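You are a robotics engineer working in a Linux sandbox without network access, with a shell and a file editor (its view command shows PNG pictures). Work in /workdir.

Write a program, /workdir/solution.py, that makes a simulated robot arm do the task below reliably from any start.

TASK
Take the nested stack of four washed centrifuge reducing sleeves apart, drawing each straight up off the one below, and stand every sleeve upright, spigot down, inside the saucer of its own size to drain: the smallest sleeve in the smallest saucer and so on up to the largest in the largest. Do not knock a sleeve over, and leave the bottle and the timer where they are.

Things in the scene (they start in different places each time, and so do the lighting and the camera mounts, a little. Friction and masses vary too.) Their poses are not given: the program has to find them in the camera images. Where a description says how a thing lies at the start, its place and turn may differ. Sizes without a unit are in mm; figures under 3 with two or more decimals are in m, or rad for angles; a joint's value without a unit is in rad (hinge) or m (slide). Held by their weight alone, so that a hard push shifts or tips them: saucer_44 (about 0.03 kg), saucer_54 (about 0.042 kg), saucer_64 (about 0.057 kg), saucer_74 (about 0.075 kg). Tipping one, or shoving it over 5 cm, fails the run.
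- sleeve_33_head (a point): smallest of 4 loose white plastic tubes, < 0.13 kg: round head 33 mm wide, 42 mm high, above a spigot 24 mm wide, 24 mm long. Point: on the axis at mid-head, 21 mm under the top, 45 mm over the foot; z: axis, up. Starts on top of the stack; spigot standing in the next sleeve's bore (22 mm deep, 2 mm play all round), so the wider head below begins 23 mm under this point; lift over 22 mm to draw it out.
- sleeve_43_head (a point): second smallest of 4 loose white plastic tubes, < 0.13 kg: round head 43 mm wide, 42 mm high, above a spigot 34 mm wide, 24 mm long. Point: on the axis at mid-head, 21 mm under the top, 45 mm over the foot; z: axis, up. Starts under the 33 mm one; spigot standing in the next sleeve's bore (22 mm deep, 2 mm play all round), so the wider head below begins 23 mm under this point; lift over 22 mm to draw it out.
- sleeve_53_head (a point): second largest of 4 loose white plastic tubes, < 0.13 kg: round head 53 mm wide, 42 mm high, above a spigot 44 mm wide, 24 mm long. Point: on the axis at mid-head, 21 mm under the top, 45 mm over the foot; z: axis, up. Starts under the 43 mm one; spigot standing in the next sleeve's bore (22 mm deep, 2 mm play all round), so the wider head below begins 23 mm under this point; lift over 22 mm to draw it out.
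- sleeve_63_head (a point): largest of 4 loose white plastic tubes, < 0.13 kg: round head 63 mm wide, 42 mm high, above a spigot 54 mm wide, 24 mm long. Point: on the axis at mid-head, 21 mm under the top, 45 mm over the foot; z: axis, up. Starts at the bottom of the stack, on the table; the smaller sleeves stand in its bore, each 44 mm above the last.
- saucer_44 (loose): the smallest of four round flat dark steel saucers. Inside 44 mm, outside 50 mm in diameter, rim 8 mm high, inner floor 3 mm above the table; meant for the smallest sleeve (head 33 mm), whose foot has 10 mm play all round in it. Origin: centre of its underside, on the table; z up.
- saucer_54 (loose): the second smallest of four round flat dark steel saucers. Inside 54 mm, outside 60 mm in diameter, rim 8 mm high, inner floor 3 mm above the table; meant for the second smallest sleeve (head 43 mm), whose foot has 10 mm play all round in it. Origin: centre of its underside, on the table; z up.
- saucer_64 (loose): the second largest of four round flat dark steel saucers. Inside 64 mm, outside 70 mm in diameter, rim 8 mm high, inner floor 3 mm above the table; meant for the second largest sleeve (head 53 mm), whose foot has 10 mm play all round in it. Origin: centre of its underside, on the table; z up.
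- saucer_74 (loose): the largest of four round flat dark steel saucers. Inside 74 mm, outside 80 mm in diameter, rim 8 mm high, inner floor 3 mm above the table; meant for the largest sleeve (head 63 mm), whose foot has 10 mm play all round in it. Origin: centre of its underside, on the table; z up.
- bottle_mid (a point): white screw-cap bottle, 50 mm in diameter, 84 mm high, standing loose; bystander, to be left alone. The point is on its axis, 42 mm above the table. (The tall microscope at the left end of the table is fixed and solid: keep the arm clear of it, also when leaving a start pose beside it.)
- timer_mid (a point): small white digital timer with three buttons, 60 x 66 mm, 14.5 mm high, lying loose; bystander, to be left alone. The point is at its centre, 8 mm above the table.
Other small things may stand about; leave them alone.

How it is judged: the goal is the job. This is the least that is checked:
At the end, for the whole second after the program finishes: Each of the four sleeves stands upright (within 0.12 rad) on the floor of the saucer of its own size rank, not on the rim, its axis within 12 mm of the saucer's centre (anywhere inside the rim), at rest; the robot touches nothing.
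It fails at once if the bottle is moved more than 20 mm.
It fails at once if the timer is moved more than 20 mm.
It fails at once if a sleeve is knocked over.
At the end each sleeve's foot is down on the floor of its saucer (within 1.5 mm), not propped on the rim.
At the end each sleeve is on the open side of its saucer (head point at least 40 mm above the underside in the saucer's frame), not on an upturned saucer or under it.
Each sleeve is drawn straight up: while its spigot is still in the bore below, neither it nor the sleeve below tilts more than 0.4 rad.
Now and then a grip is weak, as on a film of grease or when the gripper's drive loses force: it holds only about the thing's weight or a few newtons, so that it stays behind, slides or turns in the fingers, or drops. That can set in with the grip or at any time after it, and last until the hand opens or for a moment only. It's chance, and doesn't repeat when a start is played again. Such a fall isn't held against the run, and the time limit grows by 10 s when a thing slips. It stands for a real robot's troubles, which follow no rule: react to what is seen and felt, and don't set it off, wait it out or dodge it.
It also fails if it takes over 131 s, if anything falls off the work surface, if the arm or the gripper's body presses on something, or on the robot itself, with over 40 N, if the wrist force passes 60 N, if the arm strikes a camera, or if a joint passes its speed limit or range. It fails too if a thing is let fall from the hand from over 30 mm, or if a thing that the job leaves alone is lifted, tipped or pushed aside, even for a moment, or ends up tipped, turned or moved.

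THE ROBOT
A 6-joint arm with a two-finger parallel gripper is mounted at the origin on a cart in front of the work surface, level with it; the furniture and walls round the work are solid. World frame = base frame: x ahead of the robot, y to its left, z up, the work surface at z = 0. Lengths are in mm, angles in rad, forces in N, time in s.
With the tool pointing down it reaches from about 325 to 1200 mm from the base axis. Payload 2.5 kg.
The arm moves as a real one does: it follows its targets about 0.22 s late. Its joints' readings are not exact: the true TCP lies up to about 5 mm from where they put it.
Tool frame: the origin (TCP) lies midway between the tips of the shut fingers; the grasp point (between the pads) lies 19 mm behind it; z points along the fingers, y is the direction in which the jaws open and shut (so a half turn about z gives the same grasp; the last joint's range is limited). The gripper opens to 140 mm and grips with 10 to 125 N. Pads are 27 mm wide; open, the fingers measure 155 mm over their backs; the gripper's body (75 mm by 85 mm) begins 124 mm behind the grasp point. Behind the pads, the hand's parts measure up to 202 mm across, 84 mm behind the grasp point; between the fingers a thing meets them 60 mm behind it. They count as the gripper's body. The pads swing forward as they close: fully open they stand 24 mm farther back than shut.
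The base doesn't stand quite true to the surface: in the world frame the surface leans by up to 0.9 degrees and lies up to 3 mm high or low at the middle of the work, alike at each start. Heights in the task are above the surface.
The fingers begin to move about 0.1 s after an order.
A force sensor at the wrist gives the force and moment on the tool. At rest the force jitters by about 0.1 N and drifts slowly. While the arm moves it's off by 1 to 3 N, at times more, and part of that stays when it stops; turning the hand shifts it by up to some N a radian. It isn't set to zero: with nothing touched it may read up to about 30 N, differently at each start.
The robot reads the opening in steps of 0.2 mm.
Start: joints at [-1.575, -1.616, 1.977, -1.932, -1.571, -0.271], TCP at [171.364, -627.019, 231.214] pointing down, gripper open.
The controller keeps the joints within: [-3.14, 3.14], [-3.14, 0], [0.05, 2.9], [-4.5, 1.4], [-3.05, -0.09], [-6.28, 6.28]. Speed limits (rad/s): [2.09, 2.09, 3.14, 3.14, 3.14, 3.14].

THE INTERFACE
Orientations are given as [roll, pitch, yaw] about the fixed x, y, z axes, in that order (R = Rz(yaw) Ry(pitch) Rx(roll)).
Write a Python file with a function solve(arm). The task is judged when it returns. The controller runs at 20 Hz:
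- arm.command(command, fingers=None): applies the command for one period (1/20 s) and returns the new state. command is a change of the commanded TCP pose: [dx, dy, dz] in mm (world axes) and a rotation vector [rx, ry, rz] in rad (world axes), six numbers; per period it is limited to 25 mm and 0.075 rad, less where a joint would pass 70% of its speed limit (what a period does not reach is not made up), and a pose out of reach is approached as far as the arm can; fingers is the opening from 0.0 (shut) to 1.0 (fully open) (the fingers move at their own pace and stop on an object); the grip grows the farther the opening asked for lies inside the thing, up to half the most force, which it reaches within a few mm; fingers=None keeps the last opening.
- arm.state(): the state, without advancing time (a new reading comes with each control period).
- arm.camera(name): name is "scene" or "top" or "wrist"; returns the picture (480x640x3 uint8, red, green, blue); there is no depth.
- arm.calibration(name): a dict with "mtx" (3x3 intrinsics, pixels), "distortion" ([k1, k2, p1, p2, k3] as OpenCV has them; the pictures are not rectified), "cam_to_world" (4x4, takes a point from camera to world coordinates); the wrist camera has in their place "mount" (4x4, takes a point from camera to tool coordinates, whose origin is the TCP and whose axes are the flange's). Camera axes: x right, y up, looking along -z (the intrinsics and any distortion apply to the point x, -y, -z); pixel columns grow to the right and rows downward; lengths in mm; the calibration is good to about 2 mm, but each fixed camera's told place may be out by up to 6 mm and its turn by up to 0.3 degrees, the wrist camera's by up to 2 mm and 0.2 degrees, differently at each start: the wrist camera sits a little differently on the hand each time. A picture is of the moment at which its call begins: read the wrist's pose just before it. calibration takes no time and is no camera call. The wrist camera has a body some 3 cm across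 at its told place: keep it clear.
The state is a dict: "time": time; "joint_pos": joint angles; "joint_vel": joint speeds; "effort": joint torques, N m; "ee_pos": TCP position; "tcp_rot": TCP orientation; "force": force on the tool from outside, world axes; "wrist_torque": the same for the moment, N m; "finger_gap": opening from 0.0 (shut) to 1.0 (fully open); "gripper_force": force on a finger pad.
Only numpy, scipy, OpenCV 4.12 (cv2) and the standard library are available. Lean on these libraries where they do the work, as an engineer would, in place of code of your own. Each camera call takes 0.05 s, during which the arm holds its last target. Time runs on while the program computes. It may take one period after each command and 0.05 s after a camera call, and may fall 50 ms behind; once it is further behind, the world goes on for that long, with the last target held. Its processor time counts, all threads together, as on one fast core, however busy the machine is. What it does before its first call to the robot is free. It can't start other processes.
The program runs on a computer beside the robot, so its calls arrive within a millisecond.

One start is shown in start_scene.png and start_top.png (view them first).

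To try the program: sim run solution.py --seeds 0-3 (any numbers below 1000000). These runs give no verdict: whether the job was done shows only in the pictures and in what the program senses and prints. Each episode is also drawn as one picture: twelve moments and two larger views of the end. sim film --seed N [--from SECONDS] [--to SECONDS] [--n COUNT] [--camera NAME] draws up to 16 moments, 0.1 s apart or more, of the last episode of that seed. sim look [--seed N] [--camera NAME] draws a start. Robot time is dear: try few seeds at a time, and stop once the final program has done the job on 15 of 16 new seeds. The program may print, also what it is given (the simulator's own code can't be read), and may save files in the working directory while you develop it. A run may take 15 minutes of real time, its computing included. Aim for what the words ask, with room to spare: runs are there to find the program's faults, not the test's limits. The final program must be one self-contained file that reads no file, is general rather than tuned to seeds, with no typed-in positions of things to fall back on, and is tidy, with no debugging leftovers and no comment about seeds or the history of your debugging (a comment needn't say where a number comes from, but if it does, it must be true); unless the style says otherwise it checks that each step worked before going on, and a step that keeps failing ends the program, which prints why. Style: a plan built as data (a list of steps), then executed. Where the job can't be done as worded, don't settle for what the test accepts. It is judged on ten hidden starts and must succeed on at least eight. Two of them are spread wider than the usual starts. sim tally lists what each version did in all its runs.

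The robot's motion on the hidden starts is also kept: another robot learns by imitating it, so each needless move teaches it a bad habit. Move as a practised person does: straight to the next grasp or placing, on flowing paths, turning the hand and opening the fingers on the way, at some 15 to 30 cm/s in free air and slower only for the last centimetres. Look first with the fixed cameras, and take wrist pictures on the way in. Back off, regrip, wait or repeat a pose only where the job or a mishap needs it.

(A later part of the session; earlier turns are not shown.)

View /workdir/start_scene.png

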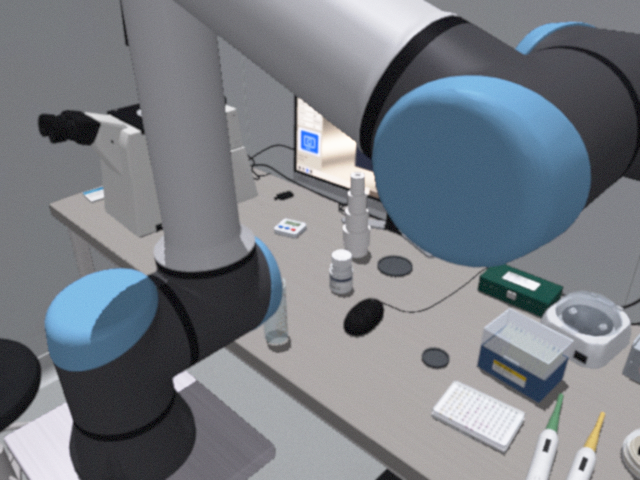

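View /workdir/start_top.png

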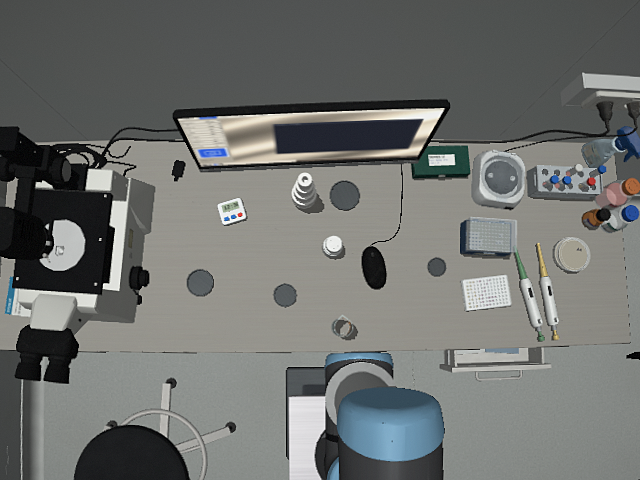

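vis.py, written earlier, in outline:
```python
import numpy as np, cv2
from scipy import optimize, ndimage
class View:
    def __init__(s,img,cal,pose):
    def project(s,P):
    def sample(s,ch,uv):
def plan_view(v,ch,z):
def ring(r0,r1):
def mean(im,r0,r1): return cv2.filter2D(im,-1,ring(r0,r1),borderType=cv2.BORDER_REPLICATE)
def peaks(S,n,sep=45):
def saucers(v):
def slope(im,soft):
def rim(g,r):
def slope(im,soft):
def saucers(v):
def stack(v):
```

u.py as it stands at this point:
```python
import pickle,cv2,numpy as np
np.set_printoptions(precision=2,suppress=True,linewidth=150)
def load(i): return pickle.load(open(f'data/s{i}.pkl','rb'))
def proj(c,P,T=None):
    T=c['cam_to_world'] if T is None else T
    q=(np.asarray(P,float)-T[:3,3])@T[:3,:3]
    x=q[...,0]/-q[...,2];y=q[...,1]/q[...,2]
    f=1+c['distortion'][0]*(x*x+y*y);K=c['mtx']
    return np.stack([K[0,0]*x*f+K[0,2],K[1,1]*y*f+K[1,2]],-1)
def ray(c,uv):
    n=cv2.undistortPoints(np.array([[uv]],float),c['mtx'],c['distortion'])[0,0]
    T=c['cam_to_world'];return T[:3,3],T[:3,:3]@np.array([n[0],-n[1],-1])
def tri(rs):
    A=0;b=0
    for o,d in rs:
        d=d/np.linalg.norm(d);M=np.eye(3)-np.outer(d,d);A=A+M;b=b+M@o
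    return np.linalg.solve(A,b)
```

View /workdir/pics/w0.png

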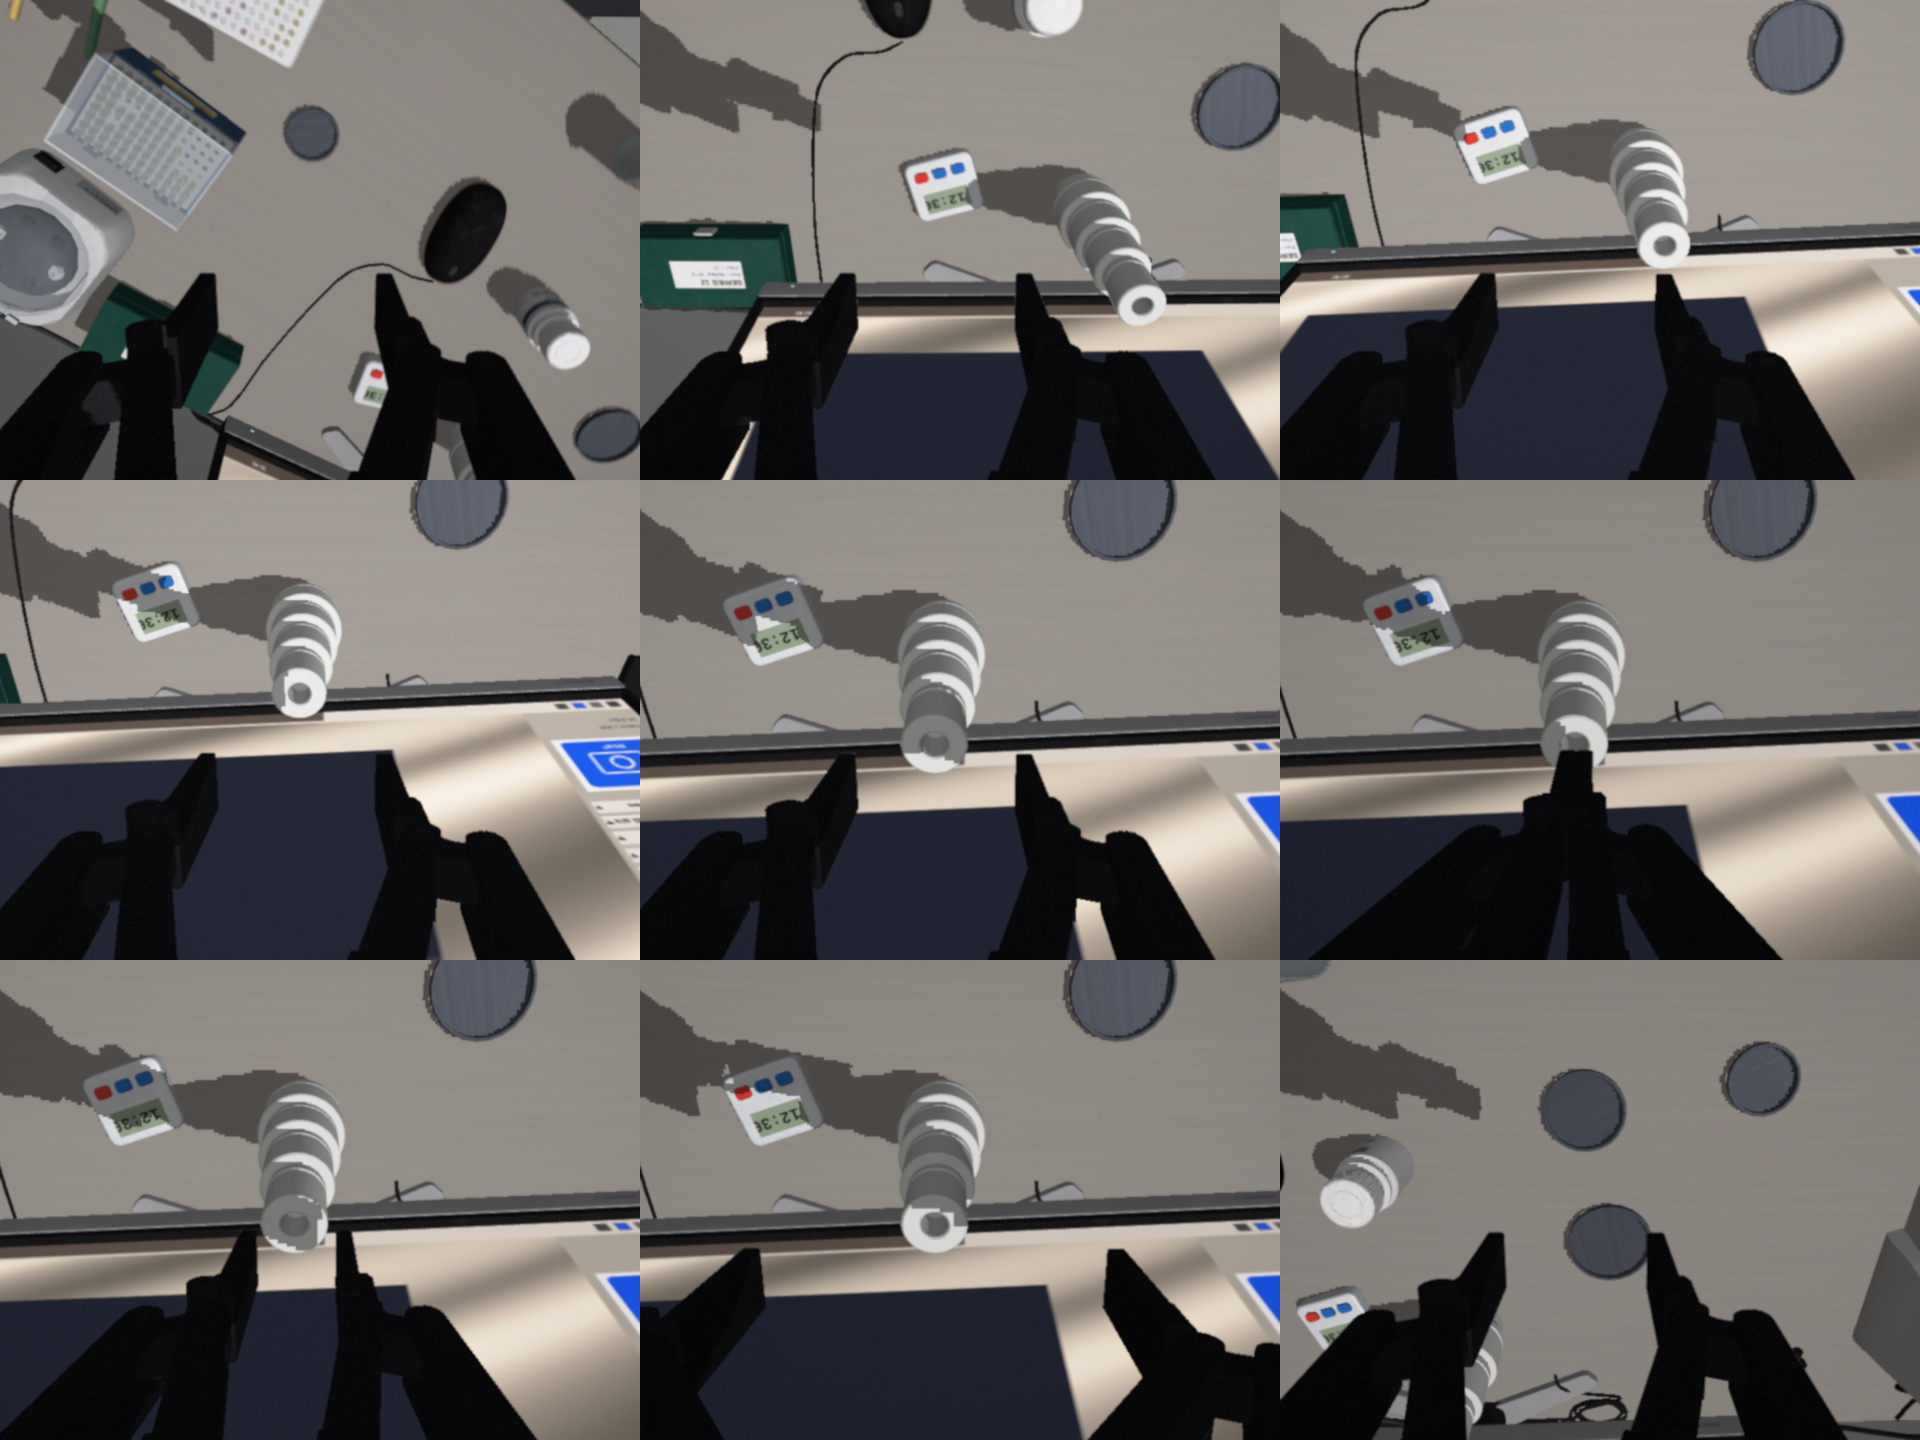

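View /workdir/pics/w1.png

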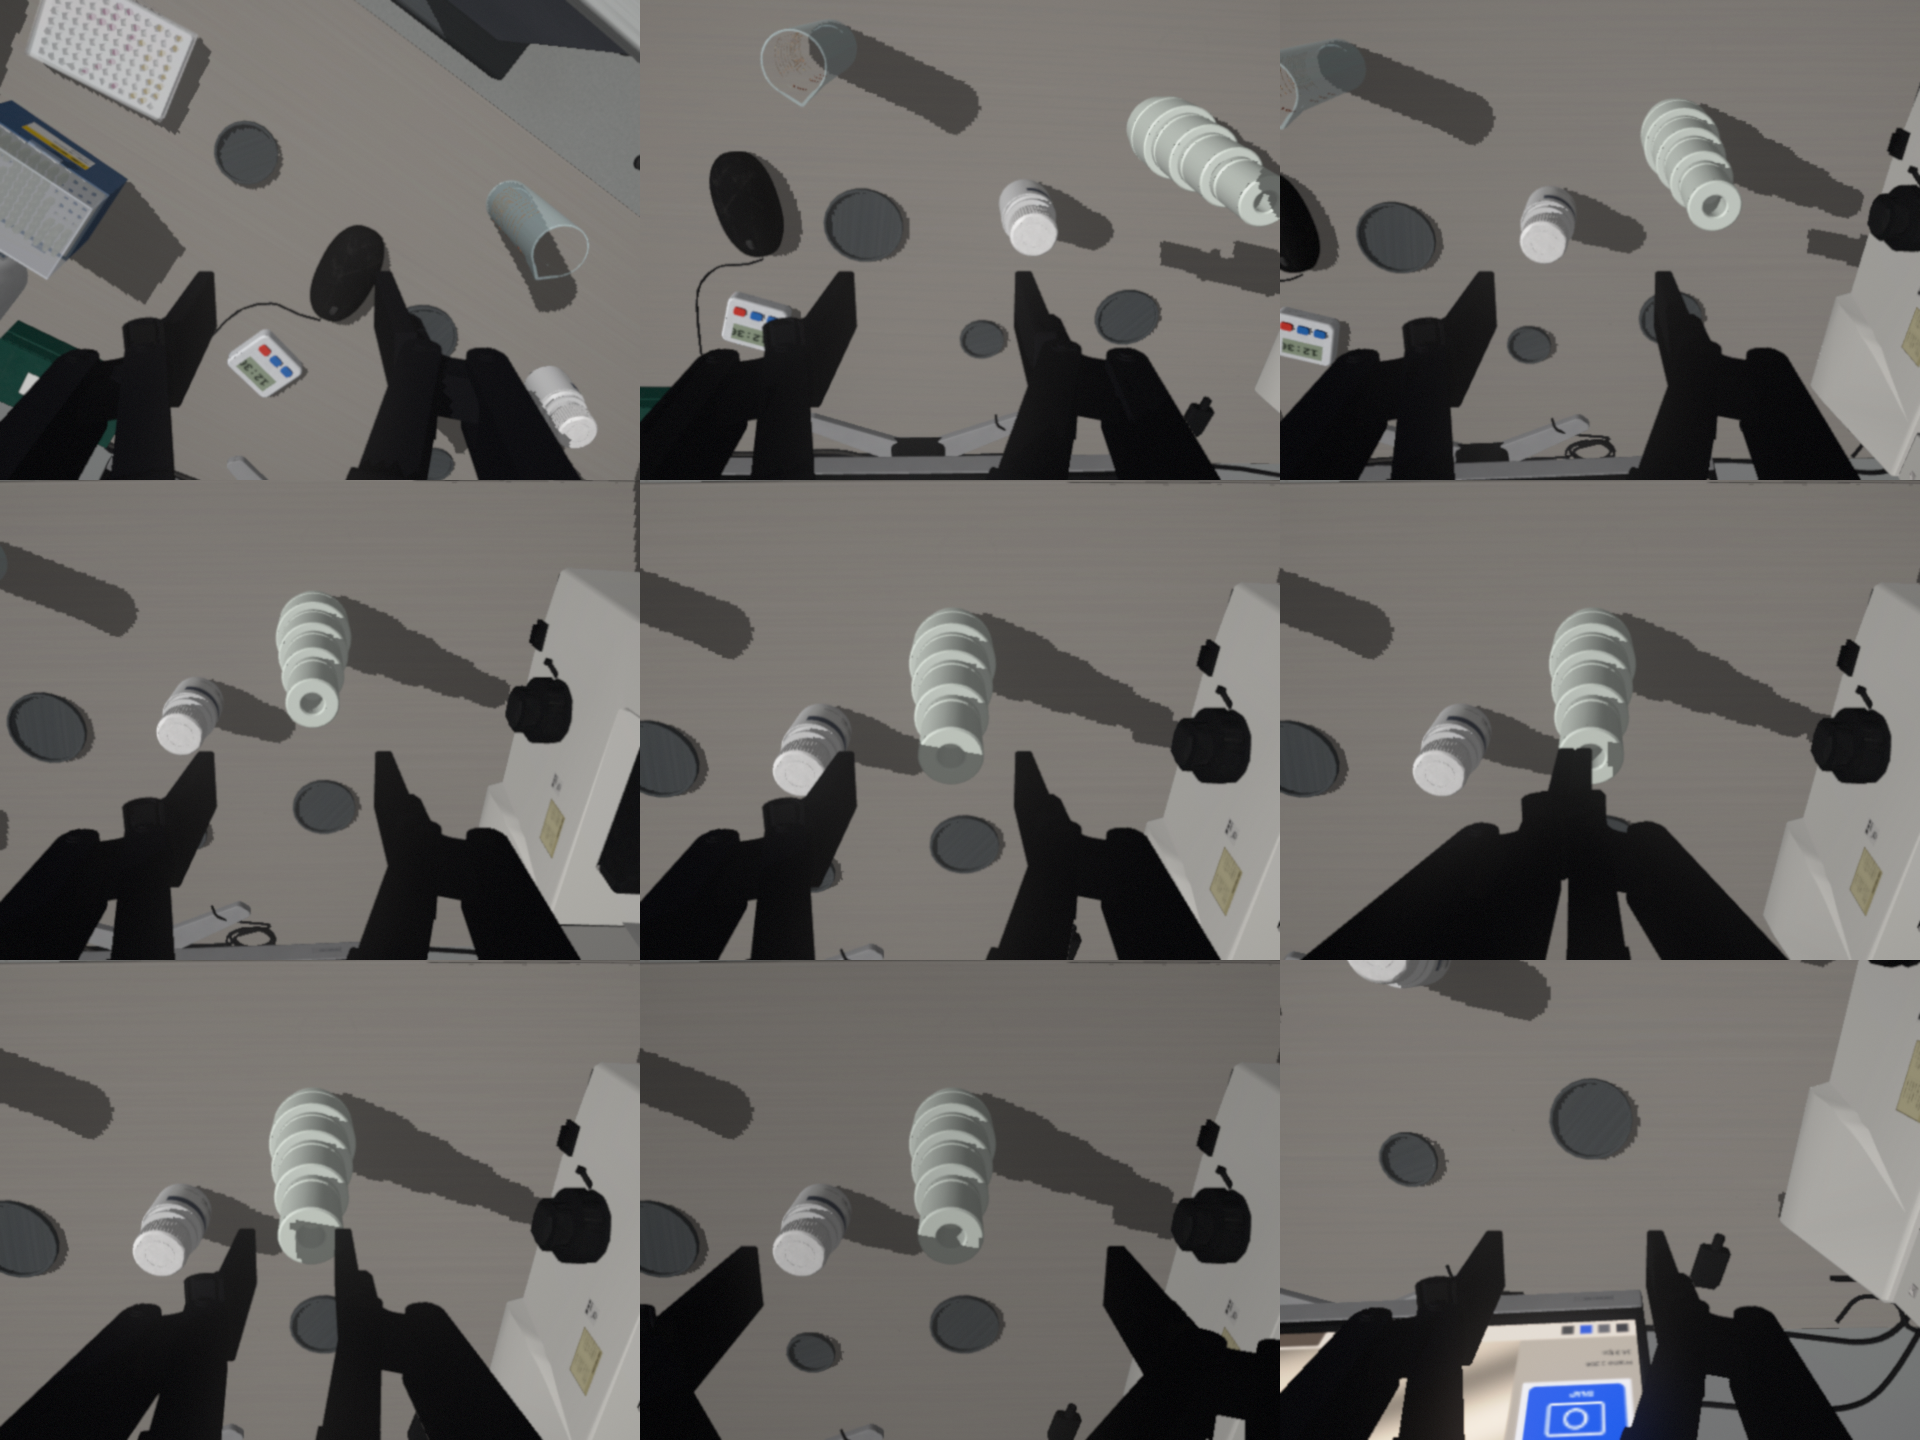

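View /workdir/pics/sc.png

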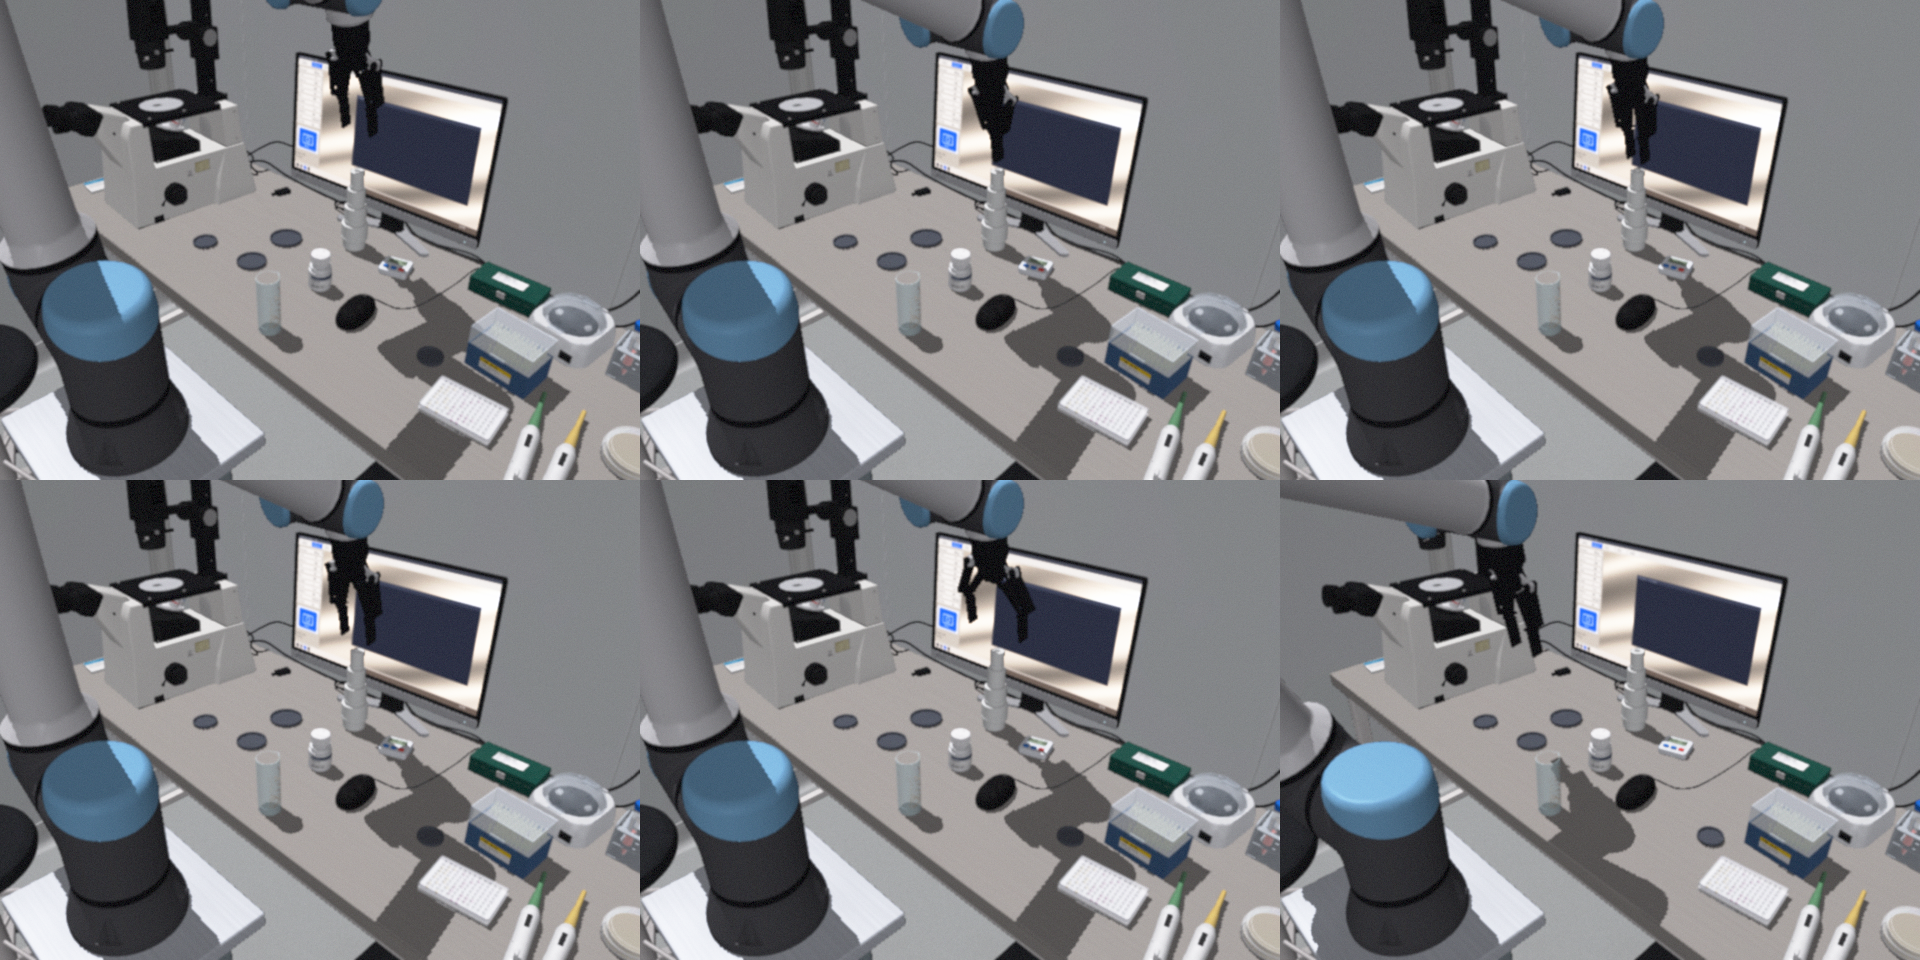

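```bash
cd /workdir; cat > fit.py <<'E'
from vis import *
from scipy.spatial.transform import Rotation as Rot
UP=np.array([0,0,1.])
def sleeve_parts(k,z=0):
    r=HEAD_D[k]/2
    return [(z+24,z+66,r,r-7.5 if k else 7),(z,z+24,r-4.5,0)]
def hidden(P,eye,parts):
    d=eye-P;out=np.zeros(len(P),bool)
    for z0,z1,r,_ in parts:
        t=np.sort((np.array([[z0+.3],[z1-.3]])-P[:,2])/d[:,2],0).clip(0,1)
        s=np.clip(-(P[:,:2]*d[:,:2]).sum(1)/(d[:,:2]**2).sum(1),t[0],t[1])
        out|=(t[1]>t[0])&(np.linalg.norm(P[:,:2]+s[:,None]*d[:,:2],axis=1)<r-.1)
    return out
def outline(parts,eye):
    P=[];T=[]
    for z0,z1,r,bore in parts:
        for z,q in [(z1,r),(z0,r)]+[(z1,bore)]*(bore>0):
            a=np.linspace(0,2*np.pi,int(q*2.2),endpoint=False)
            P.append(np.c_[q*np.cos(a),q*np.sin(a),np.full_like(a,z)]);T.append(np.c_[-np.sin(a),np.cos(a),0*a])
        for s in(1,-1):
            a=np.arctan2(eye[1],eye[0])+s*np.arccos(min(1,r/np.hypot(*eye[:2])))
            z=np.arange(z0+3,z1-2,5.)
            P.append(np.c_[0*z+r*np.cos(a),0*z+r*np.sin(a),z]);T.append(np.tile(UP,(len(z),1)))
    P=np.vstack(P);T=np.vstack(T);ok=~hidden(P,eye,parts)
    return P[ok],T[ok]
def fit(v,P,T,moves,sig,reach,wl,wb):
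    """moves: (m,N,3)"""
    G=np.dstack([cv2.Sobel(c,-1,a,1-a,scale=w/8) for c,w in((v.light,wl),(cv2.GaussianBlur(v.blue,(0,0),1),wb)) for a in(1,0)])
    dark=cv2.dilate((v.img.max(2)<24).astype('u1'),np.ones((5,5),'u1'),borderValue=1)
    def across(uv,n):
        g=cv2.remap(G,uv.astype('f4'),None,cv2.INTER_LINEAR)
        ok=1-cv2.remap(dark,uv.astype('f4'),None,cv2.INTER_NEAREST,borderValue=1)
        nx,ny=n[:,0],n[:,1]
        e=(g[...,0]*nx+g[...,1]*ny)**2+(g[...,2]*nx+g[...,3]*ny)**2
        return e*ok,(g*g).sum(-1),ok
    def lin(p):
        Q=P+np.tensordot(p,moves,1);uv=v.project(Q);t=v.project(Q+T*.1)-uv
        n=np.c_[t[:,1],-t[:,0]]/np.linalg.norm(t,axis=1)[:,None]
        return uv,n.astype('f4'),v.project(Q+moves)-uv
    p=np.zeros(len(moves));uv,n,J=lin(p)
    a=np.arange(-reach,reach+.1,1.);D=np.stack(np.meshgrid(a,a),-1).reshape(-1,2)
    k=slice(None,None,max(1,len(P)//110))
    e,tot,ok=across(uv[k]+np.tensordot(D,J[:2,k],1),n[k])
    p[:2]=D[((e/(tot+.012**2))**2).mean(1).argmax()]
    for w in(3,2,1.5,1.5):
        uv,n,J=lin(p);o=np.arange(-3,3.1,.25)
        e,tot,ok=across(uv+o[:,None,None]*n,n)
        i=(np.sqrt(e)*np.exp(-.5*(o/w)**4)[:,None]).argmax(0);c=np.arange(len(P))
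        r=o[i];q=(e[i,c]/(tot[i,c]+.008**2))
        A=(J*n).sum(-1).T;W=(q>.7)/(1+(r/(w/2))**2)**2
        H=A.T@(A*W[:,None])/4+np.diag(1/np.square(sig))
        p+=np.linalg.solve(H,A.T@(W*r)/4-p/np.square(sig))
    seen=ok[12]>0;good=(q>.7)&(abs(r)<1.1)
    return p,good.sum()/max(seen.sum(),1),seen.mean(),np.sqrt(np.diag(np.linalg.inv(H))),uv,good
def wview(s,img,cal):
    T=np.eye(4);T[:3,:3]=Rot.from_euler('xyz',s['tcp_rot']).as_matrix();T[:3,3]=s['ee_pos']
    return View(img,cal,T@cal['mount'])
E
cat > t3.py <<'E'
from u import *
from fit import *
import time
O=[]
for n in (0,1):
    d=pickle.load(open(f'data/q{n}.pkl','rb'))
    for i,(s,img) in enumerate(d['pics']):
        if i<3 or i in(11,15,16,17): continue
        v=wview(s,img,d['cal']['wrist']);im=img[...,::-1].copy()
        for name,o,parts,w in [('st',np.r_[d['st'],0],sum([sleeve_parts(k,132-44*k) for k in range(4)],[]),(1,2))]+[(f's{k}',np.r_[d['sa'][k][:2],0],[(0,8,SAUCER_R[k],0)],(0,2)) for k in range(4)]:
            P,T=outline(parts,v.eye-o)
            if name!='st':
                keep=(P[:,2]<1)|(P[:,:2]@(v.eye-o)[:2]<SAUCER_R[int(name[1])]**2);P=P[keep];T=T[keep]
            uv=v.project(P+o)
            if ((uv>0)&(uv<[640,480])).all(1).mean()<.7: continue
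            t=time.process_time()
            p,g,se,sd,uv,good=fit(v,P+o,T,np.eye(3)[:,None,:]+0*P,[20,20,6 if name=='st' else .1],14,*w)
            print(n,i,name,p,'%.2f %.2f'%(g,se),sd,'%.3f'%(time.process_time()-t),s['ee_pos'].round())
            for a,b in zip(uv,good): cv2.circle(im,a.round().astype(int),0,(0,255,0) if b else (0,0,255),-1)
        if i in(8,14): O.append(cv2.resize(im[:360],None,fx=1.5,fy=1.5))
cv2.imwrite('pics/o.png',np.vstack([np.hstack(O[:2]),np.hstack(O[2:])]))
d=pickle.load(open(f'data/q0.pkl','rb'));S=d['cal']['scene'];T=load(2)['cal']['top']
for s,t in [((297,53),(180,107)),((507,98),(450,91)),((478,246),(424,152)),((293,177),(207,162)),((268,277),(351,311)),((176,194),(151,267))]:
    print(tri([ray(S,s),ray(T,t)]))
E
python3 t3.py | sort -k1,1n -k3,3 -k2,2n
```

View /workdir/pics/o.png

```text
[326.08  34.4  119.55]
[734.13 380.5  409.52]
[446.74 531.55  72.68]
[714.25 383.68  83.86]
[ 754.54 -160.97  413.69]
[ 719.47 -168.72  107.76]
0 3 s0 [-4.71 -0.67 -0.  ] 1.00 1.00 [0.85 1.02 0.1 ] 0.020 [ 343. -448.  265.]
0 4 s0 [-3.97 -1.8  -0.  ] 1.00 1.00 [0.71 0.74 0.1 ] 0.019 [ 421. -348.  276.]
0 5 s0 [-2.8  -3.19 -0.  ] 1.00 1.00 [0.53 0.46 0.1 ] 0.016 [ 496. -236.  285.]
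0 20 s1 [-1.42 -0.46 -0.  ] 0.92 0.75 [0.45 0.56 0.1 ] 0.018 [521. 204. 229.]
0 21 s1 [ 0.88 -0.05 -0.  ] 0.97 1.00 [0.48 0.53 0.1 ] 0.017 [464. 233. 230.]
0 22 s1 [ 0.88 -0.31 -0.  ] 0.96 1.00 [0.5 0.5 0.1] 0.016 [455. 237. 230.]
0 20 s2 [-1.76 -2.09 -0.  ] 1.00 1.00 [0.41 0.34 0.1 ] 0.019 [521. 204. 229.]
0 21 s2 [-1.2  -1.97 -0.  ] 1.00 1.00 [0.5  0.35 0.1 ] 0.016 [464. 233. 230.]
0 22 s2 [ 0.38 -2.06 -0.  ] 1.00 1.00 [0.45 0.36 0.1 ] 0.016 [455. 237. 230.]
0 5 s3 [-5.02  0.3  -0.  ] 0.93 0.79 [0.82 0.93 0.1 ] 0.019 [ 496. -236.  285.]
0 7 s3 [-1.18  1.05 -0.  ] 0.94 0.79 [0.46 0.47 0.1 ] 0.018 [618. -14. 291.]
0 8 s3 [-0.86 -1.25 -0.  ] 1.04 0.90 [0.46 0.53 0.1 ] 0.020 [657.  70. 291.]
0 18 s3 [-2.49 -1.4  -0.  ] 0.96 0.77 [0.36 0.39 0.1 ] 0.024 [665. 130. 225.]
0 19 s3 [-1.77 -0.1  -0.01] 1.00 1.00 [0.46 0.42 0.1 ] 0.021 [602. 163. 227.]
0 20 s3 [ 0.55  0.16 -0.  ] 1.00 1.00 [0.43 0.38 0.1 ] 0.019 [521. 204. 229.]
0 21 s3 [ 1.99  0.54 -0.  ] 1.01 0.86 [0.5  0.42 0.1 ] 0.021 [464. 233. 230.]
0 22 s3 [ 1.02  0.61 -0.  ] 1.01 0.86 [0.67 0.49 0.1 ] 0.017 [455. 237. 230.]
0 6 st [-2.5  -1.6   0.05] 0.90 0.76 [0.76 0.91 1.29] 0.028 [ 564. -121.  289.]
0 7 st [-1.63 -1.55  0.32] 0.95 0.99 [0.63 0.46 1.32] 0.025 [618. -14. 291.]
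0 8 st [-1.59 -1.72  0.65] 0.97 1.00 [0.53 0.2  1.43] 0.024 [657.  70. 291.]
0 9 st [-1.32 -1.9   0.35] 0.96 0.99 [0.47 0.15 1.45] 0.021 [677. 116. 290.]
0 10 st [-1.35 -1.99  0.37] 0.95 1.00 [0.47 0.16 1.52] 0.025 [680. 122. 290.]
0 12 st [-1.58 -1.95 -0.43] 0.96 0.99 [0.4  0.14 1.12] 0.023 [680. 122. 244.]
0 13 st [-1.28 -1.95 -0.37] 0.96 0.99 [0.39 0.13 1.  ] 0.025 [680. 122. 225.]
0 14 st [-1.36 -1.93 -0.24] 0.96 0.96 [0.45 0.14 1.31] 0.027 [680. 123. 225.]
0 18 st [-1.53 -1.79 -0.04] 0.97 0.99 [0.44 0.14 0.99] 0.025 [665. 130. 225.]
0 19 st [-1.16 -1.72 -0.4 ] 0.93 0.81 [0.65 0.22 0.99] 0.029 [602. 163. 227.]
0 20 st [ 3.85 -2.48 -3.75] 0.99 0.41 [1.73 0.47 1.9 ] 0.025 [521. 204. 229.]
0 21 st [ 1.97 -1.9  -0.71] 0.95 0.24 [4.73 1.32 4.66] 0.026 [464. 233. 230.]
0 22 st [ 2.55 -2.08 -1.03] 0.91 0.24 [4.85 1.37 4.66] 0.026 [455. 237. 230.]
1 5 s0 [4.89 3.49 0.  ] 1.00 0.36 [1.06 1.43 0.1 ] 0.015 [ 394. -166.  285.]
1 6 s0 [-13.93  -9.94  -0.  ] 0.36 0.43 [3.21 1.98 0.1 ] 0.017 [405. -14. 290.]
1 7 s0 [ 8.65  4.01 -0.  ] 1.00 1.00 [0.94 0.65 0.1 ] 0.015 [402. 131. 291.]
1 8 s0 [11.05  3.95 -0.  ] 1.00 1.00 [1.   0.69 0.1 ] 0.024 [391. 248. 291.]
1 9 s0 [11.25  2.76  0.  ] 1.06 0.29 [1.54 0.98 0.1 ] 0.015 [381. 313. 290.]
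1 10 s0 [10.82  4.01  0.  ] 1.09 0.19 [2.14 1.24 0.1 ] 0.018 [380. 322. 290.]
1 12 s0 [11.16  3.18  0.  ] 1.07 0.25 [1.7  0.98 0.1 ] 0.015 [380. 323. 244.]
1 13 s0 [10.95  3.    0.  ] 1.00 0.32 [1.22 1.01 0.1 ] 0.017 [380. 322. 225.]
1 14 s0 [ 0.54  8.66 -0.  ] 1.20 0.09 [4.12 4.43 0.1 ] 0.015 [380. 323. 225.]
1 18 s0 [-6.11 -7.05 -0.  ] 1.00 0.02 [15.19 13.2   0.1 ] 0.014 [394. 323. 225.]
1 19 s0 [11.68  3.56  0.  ] 1.00 0.46 [0.82 0.77 0.1 ] 0.017 [454. 326. 227.]
1 20 s0 [ 9.    3.33 -0.  ] 1.00 1.00 [0.73 0.6  0.1 ] 0.016 [530. 330. 229.]
1 21 s0 [ 7.82  3.43 -0.  ] 1.00 1.00 [0.59 0.54 0.1 ] 0.017 [584. 332. 230.]
1 22 s0 [ 7.75  3.36 -0.  ] 1.00 1.00 [0.55 0.52 0.1 ] 0.019 [592. 332. 230.]
1 3 s1 [ 1.13  6.22 -0.  ] 1.00 1.00 [0.6  0.74 0.1 ] 0.015 [ 317. -431.  265.]
1 4 s1 [ 2.02  4.04 -0.  ] 1.00 1.00 [0.55 0.54 0.1 ] 0.020 [ 363. -309.  277.]
1 5 s1 [ 3.79  1.75 -0.  ] 1.00 1.00 [0.47 0.37 0.1 ] 0.015 [ 394. -166.  285.]
1 6 s1 [ 6.03 -0.9  -0.  ] 1.00 1.00 [0.43 0.45 0.1 ] 0.018 [405. -14. 290.]
1 6 s2 [ 4.81  1.11 -0.  ] 0.98 0.68 [0.81 0.83 0.1 ] 0.019 [405. -14. 290.]
1 7 s2 [ 6.75  3.95 -0.  ] 1.00 1.00 [0.77 0.61 0.1 ] 0.016 [402. 131. 291.]
1 8 s2 [10.15  5.37 -0.  ] 0.96 0.63 [0.83 0.5  0.1 ] 0.018 [391. 248. 291.]
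1 9 s2 [10.29  5.07 -0.  ] 1.00 1.00 [0.72 0.48 0.1 ] 0.015 [381. 313. 290.]
1 10 s2 [10.03  5.13 -0.  ] 1.00 1.00 [0.75 0.51 0.1 ] 0.019 [380. 322. 290.]
1 12 s2 [10.39  5.14 -0.  ] 1.00 1.00 [0.69 0.47 0.1 ] 0.016 [380. 323. 244.]
1 13 s2 [10.04  5.14 -0.  ] 1.00 1.00 [0.74 0.49 0.1 ] 0.019 [380. 322. 225.]
1 14 s2 [11.56  4.92  0.  ] 1.12 0.10 [1.98 3.78 0.1 ] 0.017 [380. 323. 225.]
1 18 s2 [10.38  5.17 -0.  ] 1.00 1.00 [0.69 0.44 0.1 ] 0.016 [394. 323. 225.]
1 19 s2 [ 9.29  4.65 -0.  ] 1.00 1.00 [0.62 0.43 0.1 ] 0.017 [454. 326. 227.]
1 20 s2 [ 8.32  4.02 -0.  ] 1.00 1.00 [0.54 0.39 0.1 ] 0.016 [530. 330. 229.]
1 21 s2 [ 6.97  3.79 -0.  ] 1.00 1.00 [0.5  0.38 0.1 ] 0.018 [584. 332. 230.]
1 22 s2 [ 7.1   3.71 -0.  ] 1.00 1.00 [0.49 0.37 0.1 ] 0.018 [592. 332. 230.]
1 5 s3 [ 3.63  3.76 -0.  ] 1.03 0.40 [0.56 0.76 0.1 ] 0.016 [ 394. -166.  285.]
1 6 s3 [ 4.99  2.93 -0.  ] 1.00 1.00 [0.52 0.4  0.1 ] 0.019 [405. -14. 290.]
1 7 s3 [ 7.27  1.96 -0.  ] 1.00 1.00 [0.48 0.39 0.1 ] 0.016 [402. 131. 291.]
1 8 s3 [ 9.35  1.27 -0.  ] 1.00 1.00 [0.47 0.44 0.1 ] 0.019 [391. 248. 291.]
1 9 s3 [10.03  1.   -0.  ] 1.00 1.00 [0.47 0.47 0.1 ] 0.016 [381. 313. 290.]
1 10 s3 [10.08  0.97 -0.  ] 1.00 1.00 [0.49 0.49 0.1 ] 0.020 [380. 322. 290.]
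1 7 st [3.29 4.25 1.47] 0.95 0.96 [0.4  0.66 1.39] 0.021 [402. 131. 291.]
1 8 st [4.5  5.54 1.25] 0.92 1.00 [0.45 0.3  1.44] 0.023 [391. 248. 291.]
1 9 st [ 5.44  6.03 -0.27] 0.87 1.00 [0.5  0.16 1.47] 0.019 [381. 313. 290.]
1 10 st [5.4  6.11 0.21] 0.90 1.00 [0.49 0.15 1.43] 0.022 [380. 322. 290.]
1 12 st [5.04 6.23 0.39] 0.90 1.00 [0.44 0.14 1.14] 0.019 [380. 323. 244.]
1 13 st [4.95 6.26 0.66] 0.89 1.00 [0.43 0.14 1.03] 0.021 [380. 322. 225.]
1 14 st [4.9  6.23 0.72] 0.86 0.99 [0.45 0.14 1.15] 0.019 [380. 323. 225.]
1 18 st [4.86 6.16 0.67] 0.91 1.00 [0.39 0.13 1.07] 0.022 [394. 323. 225.]
1 19 st [ 4.97  5.79 -2.36] 0.86 1.00 [0.22 0.13 1.21] 0.026 [454. 326. 227.]
```

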